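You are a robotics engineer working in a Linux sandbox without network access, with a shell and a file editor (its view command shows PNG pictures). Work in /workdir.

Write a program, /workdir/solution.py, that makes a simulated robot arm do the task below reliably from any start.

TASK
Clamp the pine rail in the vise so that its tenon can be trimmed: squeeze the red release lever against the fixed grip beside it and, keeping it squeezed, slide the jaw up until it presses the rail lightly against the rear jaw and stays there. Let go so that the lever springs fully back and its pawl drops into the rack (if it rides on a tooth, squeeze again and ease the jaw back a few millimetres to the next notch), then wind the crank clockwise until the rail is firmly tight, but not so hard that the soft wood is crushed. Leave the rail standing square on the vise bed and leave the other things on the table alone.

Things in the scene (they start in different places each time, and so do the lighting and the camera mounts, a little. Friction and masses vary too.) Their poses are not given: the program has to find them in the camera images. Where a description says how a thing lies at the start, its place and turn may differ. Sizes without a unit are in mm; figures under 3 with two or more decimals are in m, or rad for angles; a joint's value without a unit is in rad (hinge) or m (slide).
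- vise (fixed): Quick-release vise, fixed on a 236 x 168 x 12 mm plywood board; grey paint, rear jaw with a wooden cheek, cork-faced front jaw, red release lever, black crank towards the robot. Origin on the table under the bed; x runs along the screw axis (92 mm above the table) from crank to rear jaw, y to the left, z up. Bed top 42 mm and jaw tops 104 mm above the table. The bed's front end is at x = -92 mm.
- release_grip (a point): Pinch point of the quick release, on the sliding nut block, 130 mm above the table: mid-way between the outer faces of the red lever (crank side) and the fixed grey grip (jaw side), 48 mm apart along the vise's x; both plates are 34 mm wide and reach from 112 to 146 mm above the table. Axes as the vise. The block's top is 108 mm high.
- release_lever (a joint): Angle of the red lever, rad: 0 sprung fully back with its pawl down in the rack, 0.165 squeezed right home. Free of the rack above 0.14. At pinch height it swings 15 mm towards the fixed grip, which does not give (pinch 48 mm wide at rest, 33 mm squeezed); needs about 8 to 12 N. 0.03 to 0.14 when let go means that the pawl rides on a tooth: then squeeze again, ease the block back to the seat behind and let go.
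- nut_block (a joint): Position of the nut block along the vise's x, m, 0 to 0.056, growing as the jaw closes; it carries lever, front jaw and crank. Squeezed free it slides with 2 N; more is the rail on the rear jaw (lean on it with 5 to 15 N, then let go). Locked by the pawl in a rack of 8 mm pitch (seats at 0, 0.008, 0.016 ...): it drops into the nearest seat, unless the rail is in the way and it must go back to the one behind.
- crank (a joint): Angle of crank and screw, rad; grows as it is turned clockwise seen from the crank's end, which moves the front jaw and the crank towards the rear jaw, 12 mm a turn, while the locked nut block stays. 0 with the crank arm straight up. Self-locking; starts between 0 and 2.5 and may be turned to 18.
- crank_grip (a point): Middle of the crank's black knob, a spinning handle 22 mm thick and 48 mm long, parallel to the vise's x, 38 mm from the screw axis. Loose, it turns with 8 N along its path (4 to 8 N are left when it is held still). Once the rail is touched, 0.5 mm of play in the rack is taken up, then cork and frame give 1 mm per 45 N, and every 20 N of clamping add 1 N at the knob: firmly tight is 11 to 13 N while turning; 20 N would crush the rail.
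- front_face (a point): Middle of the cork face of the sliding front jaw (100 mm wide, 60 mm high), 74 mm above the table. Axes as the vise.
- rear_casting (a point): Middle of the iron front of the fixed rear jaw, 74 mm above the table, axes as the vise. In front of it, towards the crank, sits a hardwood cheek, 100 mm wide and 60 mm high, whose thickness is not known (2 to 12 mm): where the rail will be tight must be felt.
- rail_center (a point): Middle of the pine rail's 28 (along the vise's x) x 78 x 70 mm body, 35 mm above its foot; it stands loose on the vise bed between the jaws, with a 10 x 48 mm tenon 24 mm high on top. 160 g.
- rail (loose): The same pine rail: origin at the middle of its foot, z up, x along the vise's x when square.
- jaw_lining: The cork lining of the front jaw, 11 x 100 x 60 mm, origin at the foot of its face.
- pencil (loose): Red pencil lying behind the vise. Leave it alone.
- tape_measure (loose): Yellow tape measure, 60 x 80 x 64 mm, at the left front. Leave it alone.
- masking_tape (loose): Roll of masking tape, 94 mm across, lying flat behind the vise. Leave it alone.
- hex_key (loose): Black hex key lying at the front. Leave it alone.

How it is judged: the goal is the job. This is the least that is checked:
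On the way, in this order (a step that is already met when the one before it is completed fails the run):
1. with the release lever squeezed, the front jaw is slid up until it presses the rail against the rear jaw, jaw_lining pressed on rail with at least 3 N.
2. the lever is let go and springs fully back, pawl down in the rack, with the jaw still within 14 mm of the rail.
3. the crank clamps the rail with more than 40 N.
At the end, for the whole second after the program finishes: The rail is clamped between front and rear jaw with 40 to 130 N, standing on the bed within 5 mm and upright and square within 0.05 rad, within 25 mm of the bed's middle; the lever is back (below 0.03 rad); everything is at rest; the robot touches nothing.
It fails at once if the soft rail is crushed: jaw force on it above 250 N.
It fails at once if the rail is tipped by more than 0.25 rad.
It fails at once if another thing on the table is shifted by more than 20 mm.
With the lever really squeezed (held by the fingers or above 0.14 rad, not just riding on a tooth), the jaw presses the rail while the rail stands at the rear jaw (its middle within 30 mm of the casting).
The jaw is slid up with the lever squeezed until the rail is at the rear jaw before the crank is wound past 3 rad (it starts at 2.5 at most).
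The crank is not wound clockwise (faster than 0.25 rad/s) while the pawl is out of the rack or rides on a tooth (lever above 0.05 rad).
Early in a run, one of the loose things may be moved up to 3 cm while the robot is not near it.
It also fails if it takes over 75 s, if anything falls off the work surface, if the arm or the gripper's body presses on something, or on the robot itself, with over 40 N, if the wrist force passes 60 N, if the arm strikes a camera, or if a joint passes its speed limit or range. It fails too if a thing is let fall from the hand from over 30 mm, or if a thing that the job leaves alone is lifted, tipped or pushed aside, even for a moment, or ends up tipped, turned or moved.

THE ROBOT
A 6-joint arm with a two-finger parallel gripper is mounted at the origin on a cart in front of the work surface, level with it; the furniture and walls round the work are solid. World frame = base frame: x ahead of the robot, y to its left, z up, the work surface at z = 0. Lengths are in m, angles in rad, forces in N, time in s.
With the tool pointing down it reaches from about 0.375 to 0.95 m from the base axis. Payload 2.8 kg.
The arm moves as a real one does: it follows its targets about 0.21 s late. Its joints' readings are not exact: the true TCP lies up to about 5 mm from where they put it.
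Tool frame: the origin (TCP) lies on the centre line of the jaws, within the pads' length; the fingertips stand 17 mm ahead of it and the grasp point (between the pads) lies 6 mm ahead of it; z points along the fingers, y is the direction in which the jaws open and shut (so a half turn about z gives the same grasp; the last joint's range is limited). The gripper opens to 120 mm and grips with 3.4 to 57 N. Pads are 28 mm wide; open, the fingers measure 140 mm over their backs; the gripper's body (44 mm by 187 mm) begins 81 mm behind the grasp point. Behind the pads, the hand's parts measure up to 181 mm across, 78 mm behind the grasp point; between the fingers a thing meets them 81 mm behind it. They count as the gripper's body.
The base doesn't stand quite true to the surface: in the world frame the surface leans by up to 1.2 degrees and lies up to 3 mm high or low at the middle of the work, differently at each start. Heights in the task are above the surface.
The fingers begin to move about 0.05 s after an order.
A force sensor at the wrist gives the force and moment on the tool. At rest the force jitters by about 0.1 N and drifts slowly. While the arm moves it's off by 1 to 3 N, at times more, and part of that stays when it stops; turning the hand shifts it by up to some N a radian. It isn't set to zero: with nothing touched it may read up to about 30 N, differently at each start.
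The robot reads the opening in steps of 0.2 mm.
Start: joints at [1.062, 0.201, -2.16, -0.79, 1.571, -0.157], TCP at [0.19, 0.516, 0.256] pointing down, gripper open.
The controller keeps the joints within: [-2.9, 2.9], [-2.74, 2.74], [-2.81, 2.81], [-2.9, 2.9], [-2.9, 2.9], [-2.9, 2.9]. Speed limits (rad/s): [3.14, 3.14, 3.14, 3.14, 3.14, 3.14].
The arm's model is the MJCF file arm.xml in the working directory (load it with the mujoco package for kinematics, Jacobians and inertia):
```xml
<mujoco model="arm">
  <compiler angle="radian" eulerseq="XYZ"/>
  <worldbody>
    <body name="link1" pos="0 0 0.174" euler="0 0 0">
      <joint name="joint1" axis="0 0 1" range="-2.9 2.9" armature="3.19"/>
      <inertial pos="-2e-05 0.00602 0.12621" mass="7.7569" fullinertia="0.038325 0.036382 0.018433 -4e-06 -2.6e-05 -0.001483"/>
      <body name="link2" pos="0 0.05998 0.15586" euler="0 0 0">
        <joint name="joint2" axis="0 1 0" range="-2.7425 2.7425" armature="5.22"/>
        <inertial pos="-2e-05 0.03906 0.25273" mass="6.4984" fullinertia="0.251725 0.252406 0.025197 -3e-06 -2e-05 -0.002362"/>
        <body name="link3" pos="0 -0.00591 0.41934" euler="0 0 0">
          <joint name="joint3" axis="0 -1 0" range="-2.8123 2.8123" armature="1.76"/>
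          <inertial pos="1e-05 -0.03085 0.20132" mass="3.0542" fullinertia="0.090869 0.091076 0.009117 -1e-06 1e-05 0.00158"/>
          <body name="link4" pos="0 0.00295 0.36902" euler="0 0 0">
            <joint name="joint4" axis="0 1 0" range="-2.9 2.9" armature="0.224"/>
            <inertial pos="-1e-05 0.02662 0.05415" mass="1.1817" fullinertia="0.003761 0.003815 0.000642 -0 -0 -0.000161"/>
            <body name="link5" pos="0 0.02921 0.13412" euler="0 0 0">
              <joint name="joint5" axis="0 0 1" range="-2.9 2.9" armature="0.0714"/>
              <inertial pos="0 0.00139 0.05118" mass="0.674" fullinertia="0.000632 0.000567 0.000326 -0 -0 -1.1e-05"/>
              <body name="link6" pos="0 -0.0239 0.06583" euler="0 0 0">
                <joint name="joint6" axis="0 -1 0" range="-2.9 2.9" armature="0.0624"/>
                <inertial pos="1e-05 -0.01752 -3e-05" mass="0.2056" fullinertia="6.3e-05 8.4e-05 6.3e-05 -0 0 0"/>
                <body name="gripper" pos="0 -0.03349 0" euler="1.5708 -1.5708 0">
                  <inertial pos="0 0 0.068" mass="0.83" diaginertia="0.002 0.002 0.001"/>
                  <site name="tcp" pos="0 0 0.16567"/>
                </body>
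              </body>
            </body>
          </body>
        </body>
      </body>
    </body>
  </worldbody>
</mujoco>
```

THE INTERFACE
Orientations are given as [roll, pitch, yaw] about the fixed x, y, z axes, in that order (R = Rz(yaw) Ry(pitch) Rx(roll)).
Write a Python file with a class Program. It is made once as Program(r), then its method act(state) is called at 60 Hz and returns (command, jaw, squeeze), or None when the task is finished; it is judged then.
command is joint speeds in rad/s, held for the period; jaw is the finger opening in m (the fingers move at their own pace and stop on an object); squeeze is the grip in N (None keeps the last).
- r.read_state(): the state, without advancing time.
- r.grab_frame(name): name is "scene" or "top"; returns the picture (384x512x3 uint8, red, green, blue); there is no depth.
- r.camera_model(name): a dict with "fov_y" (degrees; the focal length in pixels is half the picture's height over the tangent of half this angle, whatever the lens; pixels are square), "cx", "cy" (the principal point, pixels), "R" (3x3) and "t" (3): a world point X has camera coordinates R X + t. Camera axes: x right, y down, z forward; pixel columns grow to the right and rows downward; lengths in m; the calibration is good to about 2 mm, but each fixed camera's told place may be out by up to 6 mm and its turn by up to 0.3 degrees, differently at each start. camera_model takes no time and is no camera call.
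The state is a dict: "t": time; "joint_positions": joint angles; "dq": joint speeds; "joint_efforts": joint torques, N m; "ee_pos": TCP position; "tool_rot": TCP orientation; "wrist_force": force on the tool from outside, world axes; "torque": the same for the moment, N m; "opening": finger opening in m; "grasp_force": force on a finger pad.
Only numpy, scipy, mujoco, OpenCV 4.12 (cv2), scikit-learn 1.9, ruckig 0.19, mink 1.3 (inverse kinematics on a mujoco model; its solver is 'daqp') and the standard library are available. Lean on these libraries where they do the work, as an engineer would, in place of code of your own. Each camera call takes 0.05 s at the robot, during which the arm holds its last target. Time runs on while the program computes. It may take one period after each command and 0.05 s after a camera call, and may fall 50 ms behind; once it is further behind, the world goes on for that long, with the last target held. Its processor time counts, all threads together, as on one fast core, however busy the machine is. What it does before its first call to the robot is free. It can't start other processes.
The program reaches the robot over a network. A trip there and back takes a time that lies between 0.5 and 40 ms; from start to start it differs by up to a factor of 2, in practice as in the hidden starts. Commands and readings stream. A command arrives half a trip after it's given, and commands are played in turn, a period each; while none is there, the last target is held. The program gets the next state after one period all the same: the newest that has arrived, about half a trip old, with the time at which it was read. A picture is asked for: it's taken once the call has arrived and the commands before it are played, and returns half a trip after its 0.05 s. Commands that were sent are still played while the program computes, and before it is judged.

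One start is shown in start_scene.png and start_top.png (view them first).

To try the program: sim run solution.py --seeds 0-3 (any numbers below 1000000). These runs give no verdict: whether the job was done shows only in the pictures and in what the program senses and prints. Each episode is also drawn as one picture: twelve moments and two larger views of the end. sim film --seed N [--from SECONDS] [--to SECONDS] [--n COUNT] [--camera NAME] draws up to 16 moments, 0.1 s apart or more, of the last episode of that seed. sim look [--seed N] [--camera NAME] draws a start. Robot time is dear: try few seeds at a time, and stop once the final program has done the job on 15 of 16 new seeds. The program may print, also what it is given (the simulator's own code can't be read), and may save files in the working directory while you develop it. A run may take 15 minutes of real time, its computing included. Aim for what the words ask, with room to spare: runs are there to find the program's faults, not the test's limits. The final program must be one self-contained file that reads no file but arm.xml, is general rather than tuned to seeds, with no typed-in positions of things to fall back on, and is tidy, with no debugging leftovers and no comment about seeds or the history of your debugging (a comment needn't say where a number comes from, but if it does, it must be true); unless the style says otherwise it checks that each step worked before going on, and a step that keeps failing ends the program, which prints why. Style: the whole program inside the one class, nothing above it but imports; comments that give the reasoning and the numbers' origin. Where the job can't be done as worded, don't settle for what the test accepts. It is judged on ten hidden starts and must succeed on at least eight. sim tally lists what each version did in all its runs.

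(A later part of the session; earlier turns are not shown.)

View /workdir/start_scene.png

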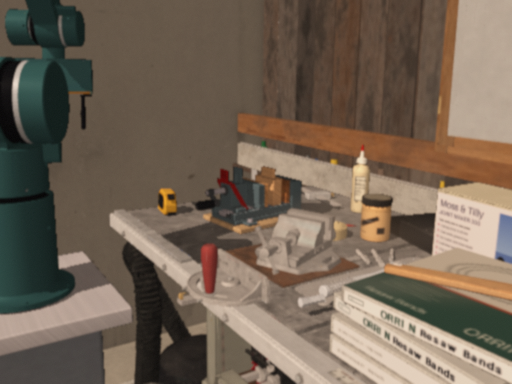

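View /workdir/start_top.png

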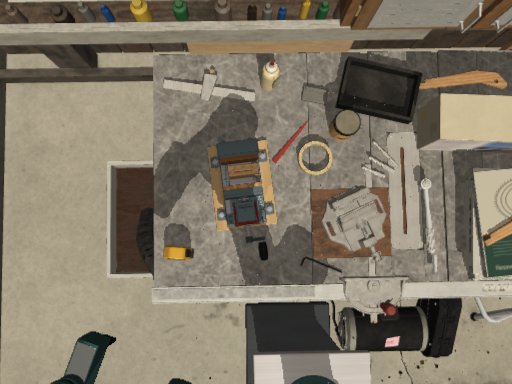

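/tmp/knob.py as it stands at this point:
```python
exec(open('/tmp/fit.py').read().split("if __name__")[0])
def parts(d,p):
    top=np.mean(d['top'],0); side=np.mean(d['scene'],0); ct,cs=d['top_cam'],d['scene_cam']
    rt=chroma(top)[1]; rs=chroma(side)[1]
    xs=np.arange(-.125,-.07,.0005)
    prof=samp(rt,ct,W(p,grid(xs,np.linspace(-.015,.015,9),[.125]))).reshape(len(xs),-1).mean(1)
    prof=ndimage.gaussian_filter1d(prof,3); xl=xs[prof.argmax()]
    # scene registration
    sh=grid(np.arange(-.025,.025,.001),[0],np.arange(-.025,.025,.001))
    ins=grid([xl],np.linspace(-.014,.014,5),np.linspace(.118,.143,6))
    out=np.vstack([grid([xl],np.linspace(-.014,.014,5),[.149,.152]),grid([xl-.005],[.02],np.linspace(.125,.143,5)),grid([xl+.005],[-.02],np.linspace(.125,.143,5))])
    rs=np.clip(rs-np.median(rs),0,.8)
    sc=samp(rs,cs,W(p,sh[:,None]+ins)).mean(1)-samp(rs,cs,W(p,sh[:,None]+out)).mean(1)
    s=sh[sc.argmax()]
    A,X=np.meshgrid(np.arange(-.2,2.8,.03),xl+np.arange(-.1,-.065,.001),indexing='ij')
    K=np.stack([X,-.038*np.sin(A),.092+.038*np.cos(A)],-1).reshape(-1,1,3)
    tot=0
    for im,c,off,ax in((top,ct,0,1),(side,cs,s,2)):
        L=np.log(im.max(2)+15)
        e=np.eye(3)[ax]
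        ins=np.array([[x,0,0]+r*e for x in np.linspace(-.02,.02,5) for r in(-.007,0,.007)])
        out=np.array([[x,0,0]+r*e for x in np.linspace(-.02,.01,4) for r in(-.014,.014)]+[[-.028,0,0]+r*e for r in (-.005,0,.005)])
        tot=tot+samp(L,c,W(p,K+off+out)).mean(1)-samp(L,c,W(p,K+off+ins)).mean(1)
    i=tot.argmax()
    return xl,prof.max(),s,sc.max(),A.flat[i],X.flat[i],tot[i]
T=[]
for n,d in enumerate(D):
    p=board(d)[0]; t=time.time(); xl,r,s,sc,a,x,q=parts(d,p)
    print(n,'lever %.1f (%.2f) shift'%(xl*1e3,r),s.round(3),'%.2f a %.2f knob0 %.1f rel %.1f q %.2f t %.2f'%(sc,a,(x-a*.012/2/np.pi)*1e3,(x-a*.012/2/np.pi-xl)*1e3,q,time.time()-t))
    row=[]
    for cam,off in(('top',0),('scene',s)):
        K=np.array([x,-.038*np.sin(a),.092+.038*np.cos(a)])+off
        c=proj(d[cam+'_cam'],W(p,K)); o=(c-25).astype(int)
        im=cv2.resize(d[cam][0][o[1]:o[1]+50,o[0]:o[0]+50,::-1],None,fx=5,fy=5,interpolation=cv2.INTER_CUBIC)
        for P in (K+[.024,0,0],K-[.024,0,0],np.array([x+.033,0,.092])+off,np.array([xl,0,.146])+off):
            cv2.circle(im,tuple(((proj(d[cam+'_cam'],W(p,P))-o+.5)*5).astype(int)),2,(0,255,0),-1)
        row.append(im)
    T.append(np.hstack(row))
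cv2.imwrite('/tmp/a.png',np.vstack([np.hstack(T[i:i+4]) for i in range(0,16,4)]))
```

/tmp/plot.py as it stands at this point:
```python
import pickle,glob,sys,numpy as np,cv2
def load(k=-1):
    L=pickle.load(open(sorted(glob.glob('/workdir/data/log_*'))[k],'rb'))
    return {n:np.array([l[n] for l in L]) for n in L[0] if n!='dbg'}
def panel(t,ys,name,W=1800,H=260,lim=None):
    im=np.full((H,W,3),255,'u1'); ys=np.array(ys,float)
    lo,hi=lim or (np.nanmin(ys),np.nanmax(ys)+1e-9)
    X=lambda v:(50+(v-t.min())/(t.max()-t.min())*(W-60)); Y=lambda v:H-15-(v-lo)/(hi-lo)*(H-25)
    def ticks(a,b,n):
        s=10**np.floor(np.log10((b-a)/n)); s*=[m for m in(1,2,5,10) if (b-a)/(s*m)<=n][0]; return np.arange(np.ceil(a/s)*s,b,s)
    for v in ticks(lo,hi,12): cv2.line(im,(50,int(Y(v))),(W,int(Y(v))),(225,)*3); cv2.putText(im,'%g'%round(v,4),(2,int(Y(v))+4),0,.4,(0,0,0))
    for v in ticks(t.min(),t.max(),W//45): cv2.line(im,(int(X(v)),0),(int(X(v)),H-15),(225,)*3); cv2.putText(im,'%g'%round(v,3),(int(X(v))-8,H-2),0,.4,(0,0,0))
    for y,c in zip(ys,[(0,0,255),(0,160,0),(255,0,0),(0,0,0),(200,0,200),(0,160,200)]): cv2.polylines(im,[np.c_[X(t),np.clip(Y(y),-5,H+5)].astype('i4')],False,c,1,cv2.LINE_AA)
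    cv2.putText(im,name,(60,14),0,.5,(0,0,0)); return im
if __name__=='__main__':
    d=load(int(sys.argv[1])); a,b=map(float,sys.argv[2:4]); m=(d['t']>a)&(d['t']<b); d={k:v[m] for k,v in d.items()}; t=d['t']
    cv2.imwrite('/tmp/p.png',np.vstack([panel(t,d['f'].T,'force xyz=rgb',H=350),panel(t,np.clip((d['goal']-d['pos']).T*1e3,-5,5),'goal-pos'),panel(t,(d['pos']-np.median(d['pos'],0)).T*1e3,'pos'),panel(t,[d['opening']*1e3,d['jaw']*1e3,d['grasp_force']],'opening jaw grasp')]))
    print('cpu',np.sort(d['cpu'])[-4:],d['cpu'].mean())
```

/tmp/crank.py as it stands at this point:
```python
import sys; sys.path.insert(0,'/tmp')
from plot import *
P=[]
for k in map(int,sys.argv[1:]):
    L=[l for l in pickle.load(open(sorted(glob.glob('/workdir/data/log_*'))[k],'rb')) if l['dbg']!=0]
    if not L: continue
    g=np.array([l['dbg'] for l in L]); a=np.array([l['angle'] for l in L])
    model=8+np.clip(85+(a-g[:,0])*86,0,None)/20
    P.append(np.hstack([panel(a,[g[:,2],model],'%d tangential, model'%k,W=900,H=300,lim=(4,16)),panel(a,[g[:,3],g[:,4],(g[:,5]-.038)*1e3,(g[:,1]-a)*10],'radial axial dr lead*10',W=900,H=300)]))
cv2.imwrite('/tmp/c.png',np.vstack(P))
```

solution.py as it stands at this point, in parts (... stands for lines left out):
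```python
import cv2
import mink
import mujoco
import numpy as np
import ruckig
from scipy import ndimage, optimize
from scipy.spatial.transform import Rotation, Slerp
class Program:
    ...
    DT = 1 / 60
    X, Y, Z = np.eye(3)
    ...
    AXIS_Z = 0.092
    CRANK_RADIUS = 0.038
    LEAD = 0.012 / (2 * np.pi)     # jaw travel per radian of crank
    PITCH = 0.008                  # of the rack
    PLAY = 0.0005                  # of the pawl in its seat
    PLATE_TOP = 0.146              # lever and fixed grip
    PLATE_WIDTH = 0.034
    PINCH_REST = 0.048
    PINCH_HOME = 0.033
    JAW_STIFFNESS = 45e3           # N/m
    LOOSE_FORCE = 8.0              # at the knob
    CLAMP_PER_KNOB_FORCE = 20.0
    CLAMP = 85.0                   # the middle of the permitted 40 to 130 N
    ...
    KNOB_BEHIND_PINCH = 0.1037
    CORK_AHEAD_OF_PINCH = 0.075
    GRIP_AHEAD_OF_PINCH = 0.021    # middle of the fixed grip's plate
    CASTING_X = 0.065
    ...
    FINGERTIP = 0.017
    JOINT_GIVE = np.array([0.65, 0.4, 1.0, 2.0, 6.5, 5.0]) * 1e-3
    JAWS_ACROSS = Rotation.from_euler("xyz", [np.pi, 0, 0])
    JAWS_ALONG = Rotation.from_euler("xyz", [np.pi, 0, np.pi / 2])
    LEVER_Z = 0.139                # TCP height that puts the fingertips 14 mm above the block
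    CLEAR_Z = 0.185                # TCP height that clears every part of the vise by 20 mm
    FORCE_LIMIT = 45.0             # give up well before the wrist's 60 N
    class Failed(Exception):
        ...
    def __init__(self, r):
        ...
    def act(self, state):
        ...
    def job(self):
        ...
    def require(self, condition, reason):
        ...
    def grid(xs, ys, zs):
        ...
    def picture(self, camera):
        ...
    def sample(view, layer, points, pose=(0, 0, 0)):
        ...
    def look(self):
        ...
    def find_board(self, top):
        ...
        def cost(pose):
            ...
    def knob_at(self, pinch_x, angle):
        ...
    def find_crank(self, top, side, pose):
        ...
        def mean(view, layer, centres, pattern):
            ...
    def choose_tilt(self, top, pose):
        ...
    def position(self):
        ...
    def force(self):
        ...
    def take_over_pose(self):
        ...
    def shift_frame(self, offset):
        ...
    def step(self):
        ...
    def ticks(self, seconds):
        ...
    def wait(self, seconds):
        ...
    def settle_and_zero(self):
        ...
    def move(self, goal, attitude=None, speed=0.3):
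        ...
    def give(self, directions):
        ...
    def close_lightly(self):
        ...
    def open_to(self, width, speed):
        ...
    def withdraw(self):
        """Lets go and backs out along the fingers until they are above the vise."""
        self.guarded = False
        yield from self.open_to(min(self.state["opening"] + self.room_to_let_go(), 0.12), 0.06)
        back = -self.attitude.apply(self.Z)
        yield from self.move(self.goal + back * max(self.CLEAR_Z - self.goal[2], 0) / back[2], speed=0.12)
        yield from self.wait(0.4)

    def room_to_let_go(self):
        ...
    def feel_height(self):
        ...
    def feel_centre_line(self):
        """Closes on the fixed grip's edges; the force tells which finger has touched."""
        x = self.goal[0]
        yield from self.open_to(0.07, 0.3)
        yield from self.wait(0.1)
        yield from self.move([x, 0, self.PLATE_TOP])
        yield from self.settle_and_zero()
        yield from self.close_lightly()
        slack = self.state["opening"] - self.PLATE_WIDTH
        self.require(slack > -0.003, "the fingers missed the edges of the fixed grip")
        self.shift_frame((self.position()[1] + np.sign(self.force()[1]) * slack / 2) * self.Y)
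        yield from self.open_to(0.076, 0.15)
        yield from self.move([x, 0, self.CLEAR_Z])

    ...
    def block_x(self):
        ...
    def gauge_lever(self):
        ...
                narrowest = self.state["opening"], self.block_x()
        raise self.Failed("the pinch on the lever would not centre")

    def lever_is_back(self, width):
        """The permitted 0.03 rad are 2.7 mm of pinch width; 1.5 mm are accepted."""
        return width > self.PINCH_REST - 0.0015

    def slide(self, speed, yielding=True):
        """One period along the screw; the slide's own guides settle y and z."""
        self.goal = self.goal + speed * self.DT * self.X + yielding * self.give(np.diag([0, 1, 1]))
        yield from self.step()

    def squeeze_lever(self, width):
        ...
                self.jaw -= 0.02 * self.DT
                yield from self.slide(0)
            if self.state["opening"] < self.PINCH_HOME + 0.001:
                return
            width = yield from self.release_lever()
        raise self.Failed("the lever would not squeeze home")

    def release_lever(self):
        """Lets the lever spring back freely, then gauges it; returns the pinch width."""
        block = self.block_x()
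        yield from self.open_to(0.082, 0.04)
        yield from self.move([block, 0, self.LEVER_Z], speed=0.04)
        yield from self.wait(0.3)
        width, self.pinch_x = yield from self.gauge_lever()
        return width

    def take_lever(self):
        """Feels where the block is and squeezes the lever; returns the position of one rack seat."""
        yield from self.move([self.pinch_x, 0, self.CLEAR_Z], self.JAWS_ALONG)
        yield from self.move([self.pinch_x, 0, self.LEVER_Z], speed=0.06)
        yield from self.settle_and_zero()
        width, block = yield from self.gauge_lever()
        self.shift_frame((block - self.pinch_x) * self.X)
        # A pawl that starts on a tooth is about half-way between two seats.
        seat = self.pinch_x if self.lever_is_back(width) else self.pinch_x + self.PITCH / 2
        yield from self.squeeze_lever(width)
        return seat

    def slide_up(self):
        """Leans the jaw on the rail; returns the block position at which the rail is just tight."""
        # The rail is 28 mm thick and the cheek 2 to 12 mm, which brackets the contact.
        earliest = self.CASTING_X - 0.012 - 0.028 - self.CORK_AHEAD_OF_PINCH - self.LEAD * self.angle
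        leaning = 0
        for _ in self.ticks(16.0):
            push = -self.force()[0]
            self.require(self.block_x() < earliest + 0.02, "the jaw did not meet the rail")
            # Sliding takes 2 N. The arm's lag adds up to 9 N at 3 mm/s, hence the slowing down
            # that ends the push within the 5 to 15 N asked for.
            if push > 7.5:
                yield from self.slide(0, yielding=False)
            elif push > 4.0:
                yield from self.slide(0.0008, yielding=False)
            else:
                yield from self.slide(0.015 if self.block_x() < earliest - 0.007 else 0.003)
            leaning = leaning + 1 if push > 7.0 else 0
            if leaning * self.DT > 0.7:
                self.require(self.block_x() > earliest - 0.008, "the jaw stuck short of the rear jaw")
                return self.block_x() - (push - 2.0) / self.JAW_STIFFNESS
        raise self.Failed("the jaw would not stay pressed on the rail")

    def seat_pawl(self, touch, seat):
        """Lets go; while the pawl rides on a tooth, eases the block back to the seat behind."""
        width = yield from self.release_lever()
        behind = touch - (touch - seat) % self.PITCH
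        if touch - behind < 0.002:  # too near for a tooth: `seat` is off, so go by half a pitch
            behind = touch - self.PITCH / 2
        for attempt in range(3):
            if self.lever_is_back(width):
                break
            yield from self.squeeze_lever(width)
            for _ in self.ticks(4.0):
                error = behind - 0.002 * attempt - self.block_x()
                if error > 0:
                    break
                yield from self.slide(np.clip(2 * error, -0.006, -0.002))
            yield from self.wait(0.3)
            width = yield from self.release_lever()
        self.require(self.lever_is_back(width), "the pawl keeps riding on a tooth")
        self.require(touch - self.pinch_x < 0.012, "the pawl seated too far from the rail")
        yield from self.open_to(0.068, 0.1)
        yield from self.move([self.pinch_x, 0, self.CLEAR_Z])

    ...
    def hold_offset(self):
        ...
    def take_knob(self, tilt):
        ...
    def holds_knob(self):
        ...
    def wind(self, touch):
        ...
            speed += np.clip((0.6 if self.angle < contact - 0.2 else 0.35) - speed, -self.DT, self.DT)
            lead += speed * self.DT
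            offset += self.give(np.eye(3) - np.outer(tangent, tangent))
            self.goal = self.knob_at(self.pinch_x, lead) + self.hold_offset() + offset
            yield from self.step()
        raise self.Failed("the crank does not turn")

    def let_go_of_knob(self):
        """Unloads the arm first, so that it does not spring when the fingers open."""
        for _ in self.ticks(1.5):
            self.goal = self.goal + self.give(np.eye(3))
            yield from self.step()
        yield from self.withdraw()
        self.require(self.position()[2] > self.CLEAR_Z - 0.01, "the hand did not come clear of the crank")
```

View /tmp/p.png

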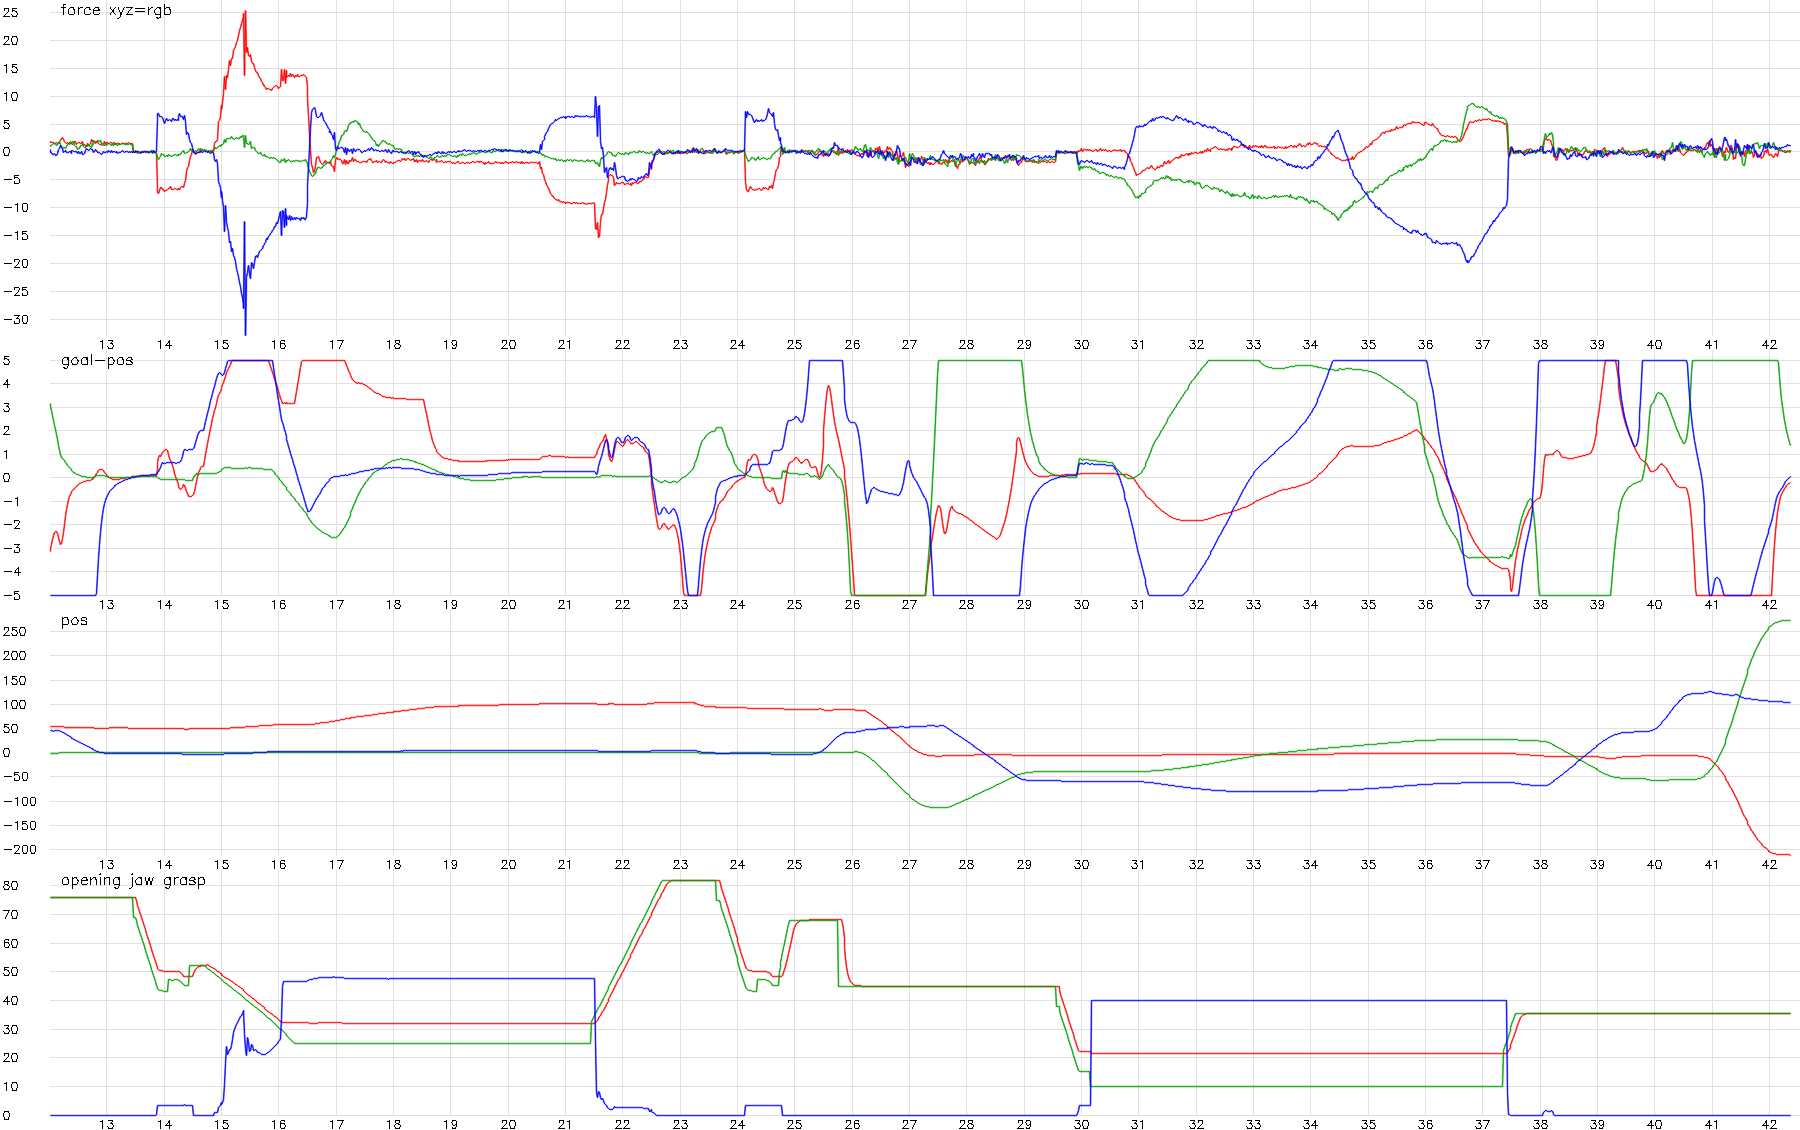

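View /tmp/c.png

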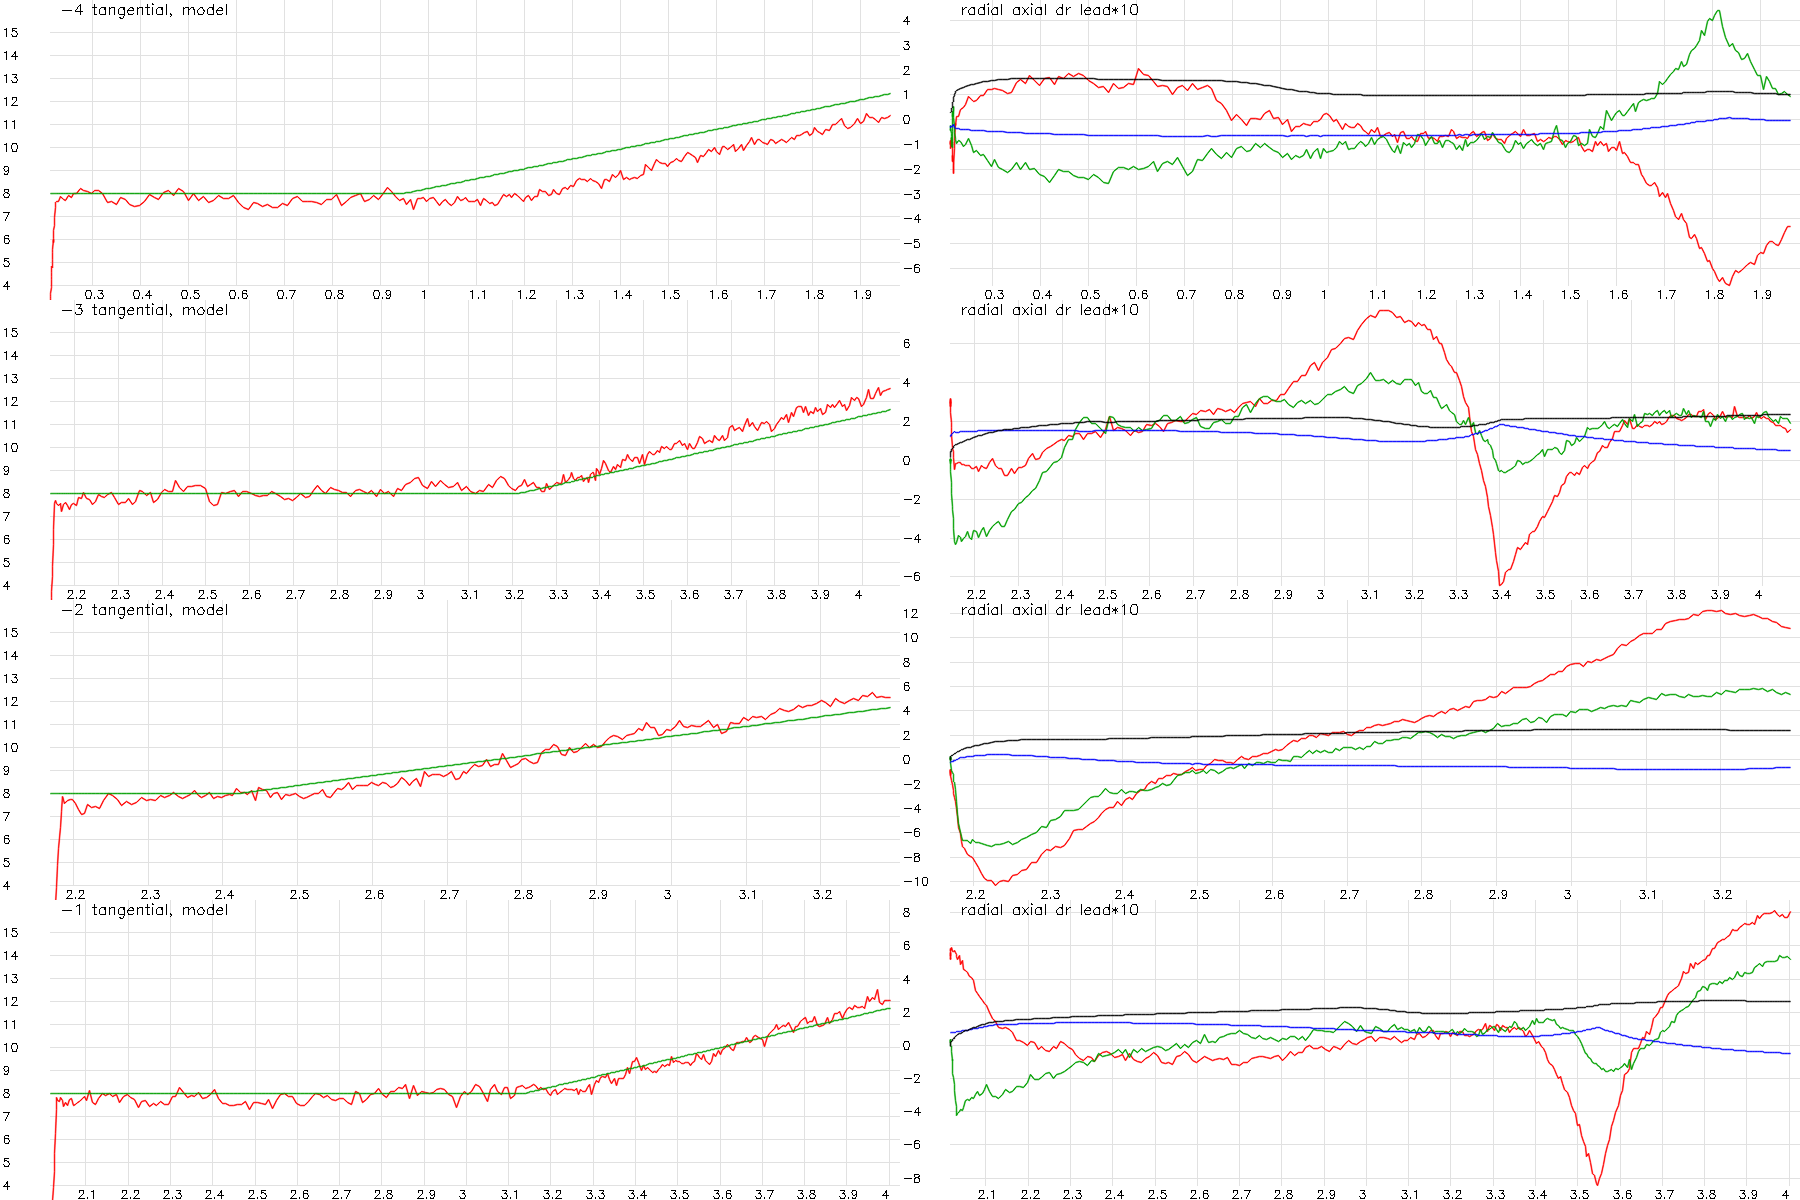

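```bash
cd /workdir; python /tmp/plot.py -2 14 26; cat > /tmp/ends.py <<'E'
exec(open('/tmp/fit.py').read().split("if __name__")[0].replace("D=[pickle","D=0 and [pickle"))
import sys
n=int(sys.argv[1]); T=[]
for f in sorted(glob.glob('/workdir/data/pic_*'))[-n:]:
    d=pickle.load(open(f,'rb')); p=d['pose']
    G=grid(np.arange(.13,-.25,-.001),np.arange(.15,-.1,-.001),[.104]).reshape(380,250,3)
    uv=proj(d['cam'],W(p,G)).astype('f4'); a,b=[cv2.remap(d[k],uv[...,0],uv[...,1],cv2.INTER_CUBIC) for k in('top0','top1')]
    o=(proj(d['scam'],W(p,[-.05,0,.07]))-[62,35]).astype(int)
    s=cv2.resize(d['scene1'][o[1]:o[1]+70,o[0]:o[0]+125],(500,280),interpolation=cv2.INTER_CUBIC)
    df=cv2.resize(np.clip(abs(d['top0'].astype(int)-d['top1'])*4,0,255).astype('u1')[90:290,130:380],(250,200))
    s=np.hstack([cv2.resize(s,(357,200))[:,50:300],df])
    im=np.vstack([np.hstack([a,b]),s])[...,::-1].copy(); cv2.putText(im,f[-17:-10],(5,15),0,.5,(0,255,255)); T.append(im)
while len(T)%4: T.append(T[0]*0)
cv2.imwrite('/tmp/e.png',np.vstack([np.hstack(T[i:i+4]) for i in range(0,len(T),4)]))
E
python /tmp/ends.py 4
```

View /tmp/p.png

View /tmp/e.png

```text
cpu [0.0010823  0.00108758 0.00112229 0.00112504] 0.0001064635424200317
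```

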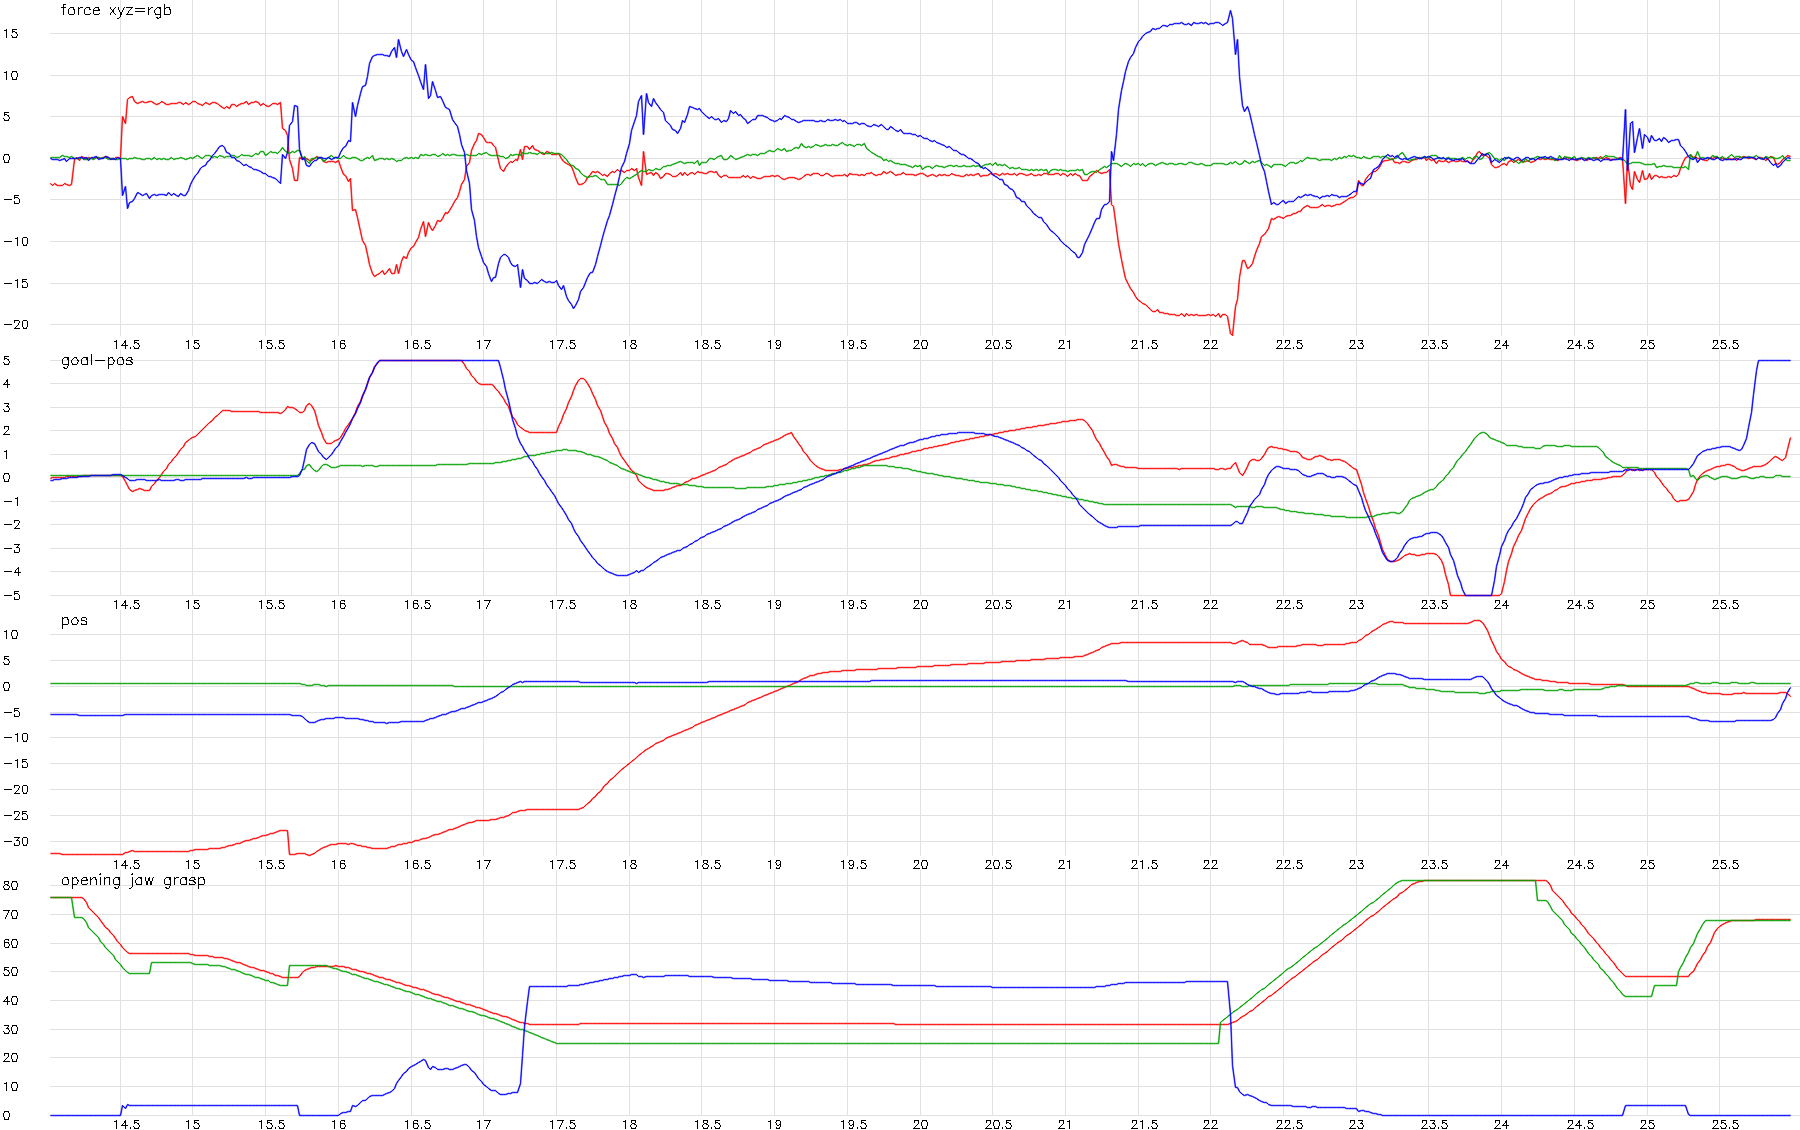

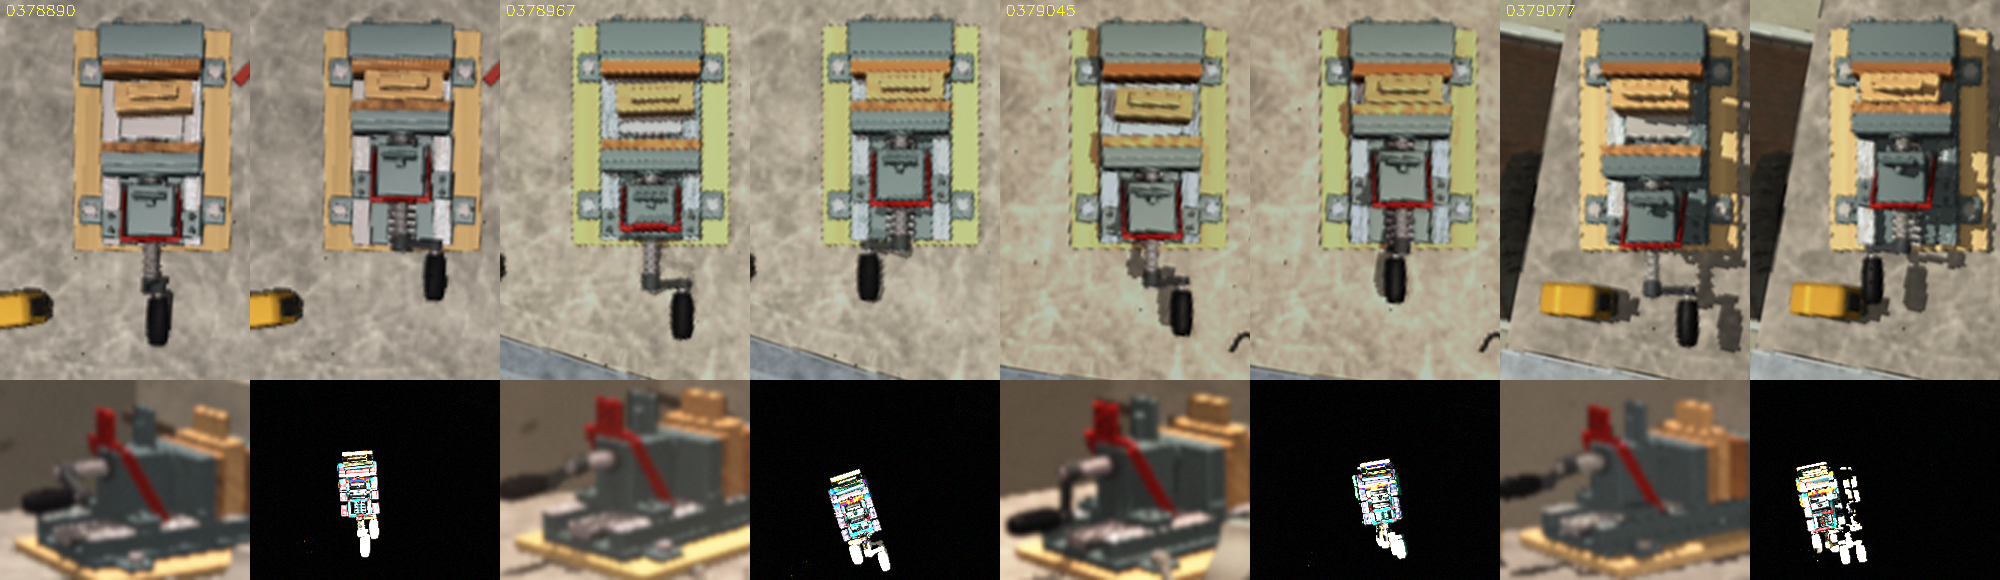

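```bash
cd /workdir; python - <<'E'
s=open('solution.py').read()
def between(a,b,new):
    global s
    i=s.index(a); j=s.index(b,i) if b else len(s); s=s[:i]+new+s[j:]
def rep(a,b):
    global s
    assert s.count(a)==1,a; s=s.replace(a,b)
between("    def slide(self","    def release_lever",'''    def slide(self, speed, yielding=False):
        """One period along the screw, optionally giving way to the slide's guides.

        It gives sideways and downwards only: rising would reverse the shoulder joint, which then
        sticks in its friction and later breaks free with a lurch.
        """
        self.goal = self.goal + speed * self.DT * self.X
        if yielding:
            self.goal += np.minimum(self.give(np.diag([0, 1, 1])), [0, np.inf, 0])
        yield from self.step()

    def squeeze_lever(self, width):
        """Squeezes the lever home from the gauged width.

        The lever pivots low and ahead of its plate, so the plate rises by about 0.55 of its swing
        and pad friction would jam it in a still hand. The hand therefore follows the plate, which
        advances twice as fast as the hand, while the far finger stays 1.5 mm off the fixed grip.
        """
        for _ in range(3):
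            lever_face, grip_face = self.pinch_x - self.PINCH_REST / 2, self.pinch_x + self.PINCH_REST / 2
            self.goal[0], self.jaw = grip_face - width / 2, width + 0.003
            yield from self.wait(0.3)
            self.squeeze = 45.0
            for _ in self.ticks(2.5):
                x = self.position()[0]
                if x - self.state["opening"] / 2 > lever_face + 0.01:  # the arm's lag adds the rest
                    break
                self.goal = self.goal + 0.007 * self.DT * np.array([1, 0, 1.1])
                self.jaw = max(2 * (grip_face + 0.0015 - x), self.PINCH_HOME)
                yield from self.step()
            while self.jaw > self.PINCH_HOME - 0.008:
                self.jaw -= 0.02 * self.DT
                yield from self.step()
            yield from self.wait(0.15)
            if self.state["opening"] < self.PINCH_HOME + 0.001:
                return
            width = yield from self.release_lever()
        raise self.Failed("the lever would not squeeze home")

''')
between("            if push > 7.5:","            leaning = leaning + 1",'''            if push > 4.0:
                yield from self.slide(0.0008 if push < 7.5 else 0.0)
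            else:
                yield from self.slide(0.015 if self.block_x() < earliest - 0.008 else 0.003, yielding=True)
''')
rep("yield from self.slide(np.clip(2 * error, -0.006, -0.002))","yield from self.slide(np.clip(2 * error, -0.006, -0.002), yielding=True)")
rep("yield from self.open_to(0.076, 0.15)","yield from self.open_to(0.084, 0.15)")
rep('''        yield from self.move([self.pinch_x, 0, self.CLEAR_Z], self.JAWS_ALONG)
        yield from self.move([self.pinch_x, 0, self.LEVER_Z], speed=0.06)
''','''        x = self.pinch_x + 0.002  # leaves the near finger 16 mm to both lever and crank arm
        yield from self.move([x, 0, self.CLEAR_Z], self.JAWS_ALONG)
        yield from self.move([x, 0, self.LEVER_Z], speed=0.06)
''')
between("    def let_go_of_knob",None,'''    def let_go_of_knob(self):
        yield from self.wait(0.4)
        yield from self.withdraw()
        self.require(self.position()[2] > self.CLEAR_Z - 0.01, "the hand did not come clear of the crank")
''')
rep('''        self.guarded = False
        yield from self.open_to(min''','''        self.guarded = False
        self.goal = self.position()  # or the loaded arm would spring on to its target
        yield from self.wait(0.15)
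        yield from self.open_to(min''')
open('solution.py','w').write(s)
E
cat solution.py logmix.py > dev.py; sim run dev.py --seeds 12-15;python /tmp/crank.py -4 -3 -2 -1; python /tmp/ends.py 4
cat > /tmp/multi.py <<'E'
import sys; sys.path.insert(0,'/tmp')
from plot import *
P=[]
for k in range(-int(sys.argv[1]),0):
    d=load(k); t=d['t']; m=t>13.5; P.append(panel(t[m],[*d['f'][m].T,(d['opening'][m]*1e3-50)/2],sorted(glob.glob('/workdir/data/log_*'))[k][-17:-10],lim=(-30,30),H=280))
cv2.imwrite('/tmp/p.png',np.vstack(P))
E
python /tmp/multi.py 4
```

View /tmp/p.png

View /tmp/e.png

```text
seed 12: ran (46.46 s, 0.15 s of it while the program computed)
  peaks (forces smoothed over 0.04 s; joint_speed as a share of its limit): {'wrist_N': 24.35, 'joint_speed': 0.53}
  printed:
    pose [0.596 0.183 0.109] pinch -0.0960 angle 1.02 tilt 0.0
    shift [0.  0.  2.5]
    shift [-0.  -2.9 -0. ]
    gauge w 48.3 x -92.6 t 15.2
    shift [3.4 0.  0. ]
    touch -45.4 past earliest 6.5 phase 2.6 lean 9.4 peak 9.5 open 31.1
    gauge w 48.5 x -47.6 t 28.2
    knob err [-0.1 -0.3 -0.1] [-0.2 -2.  -0.2]
    end angle 3.41 felt 75 wound 84 idle 7.7
    run-on 0.06 [  2.7 -11.   -4.3]
    Rail clamped with about 85 N.
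    t=42.2 log 0519610
seed 13: ran (45.18 s, 0.13 s of it while the program computed)
  peaks (forces smoothed over 0.04 s; joint_speed as a share of its limit): {'wrist_N': 20.9, 'joint_speed': 0.53}
  printed:
    pose [0.6  0.23 0.14] pinch -0.0945 angle 1.95 tilt 0.0
    shift [0. 0. 4.]
    shift [-0.  -2.3 -0. ]
    gauge w 48.1 x -93.2 t 14.7
    shift [1.3 0.  0. ]
    touch -45.7 past earliest 8.0 phase 0.8 lean 9.4 peak 9.4 open 31.3
    gauge w 48.1 x -46.6 t 28.1
    knob err [ 0.   0.2 -0. ] [-0.1  0.4 -0.1]
    end angle 3.59 felt 80 wound 80 idle 7.8
    run-on 0.07 [ 3.3 -9.4 -8.8]
    Rail clamped with about 86 N.
    t=41.1 log 0519797
seed 14: ran (42.98 s, 0.13 s of it while the program computed)
  peaks (forces smoothed over 0.04 s; joint_speed as a share of its limit): {'wrist_N': 22.43, 'joint_speed': 0.53}
  printed:
    pose [0.582 0.294 0.217] pinch -0.0950 angle 1.86 tilt 0.6
    shift [0.  0.  0.7]
    shift [-0.  -4.6 -0. ]
    gauge w 48.3 x -90.2 t 15.3
    shift [4.8 0.  0. ]
    touch -54.6 past earliest -1.0 phase 0.4 lean 9.3 peak 9.4 open 31.1
    gauge w 48.3 x -54.8 t 25.6
    knob err [-0.2 -0.8 -0.5] [ 0.9 -2.8 -1.7]
    end angle 3.17 felt 76 wound 82 idle 8.0
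    run-on 0.06 [  2.2 -11.9  -3.9]
    Rail clamped with about 85 N.
    t=38.7 log 0519586
seed 15: ran (42.44 s, 0.12 s of it while the program computed)
  peaks (forces smoothed over 0.04 s; joint_speed as a share of its limit): {'wrist_N': 21.74, 'joint_speed': 0.52}
  printed:
    pose [0.578 0.305 0.067] pinch -0.0865 angle 0.09 tilt 0.6
    shift [0.  0.  1.9]
    shift [-0.  -4.4 -0. ]
    gauge w 48.1 x -82.3 t 15.1
    shift [4.2 0.  0. ]
    touch -46.0 past earliest 4.1 phase 0.5 lean 9.1 peak 9.3 open 31.1
    gauge w 48.3 x -45.9 t 26.6
    knob err [-0.1  0.2  0. ] [-0.3  1.4  0.8]
    end angle 1.33 felt 75 wound 84 idle 8.0
    run-on 0.06 [ 1.   0.2 12.3]
    Rail clamped with about 85 N.
    t=38.2 log 0519468
seed 12 drawn, picture: /workdir/pics/film_27_12.png
seed 13 drawn, picture: /workdir/pics/film_27_13.png
seed 14 drawn, picture: /workdir/pics/film_27_14.png
seed 15 drawn, picture: /workdir/pics/film_27_15.png
4 run
```

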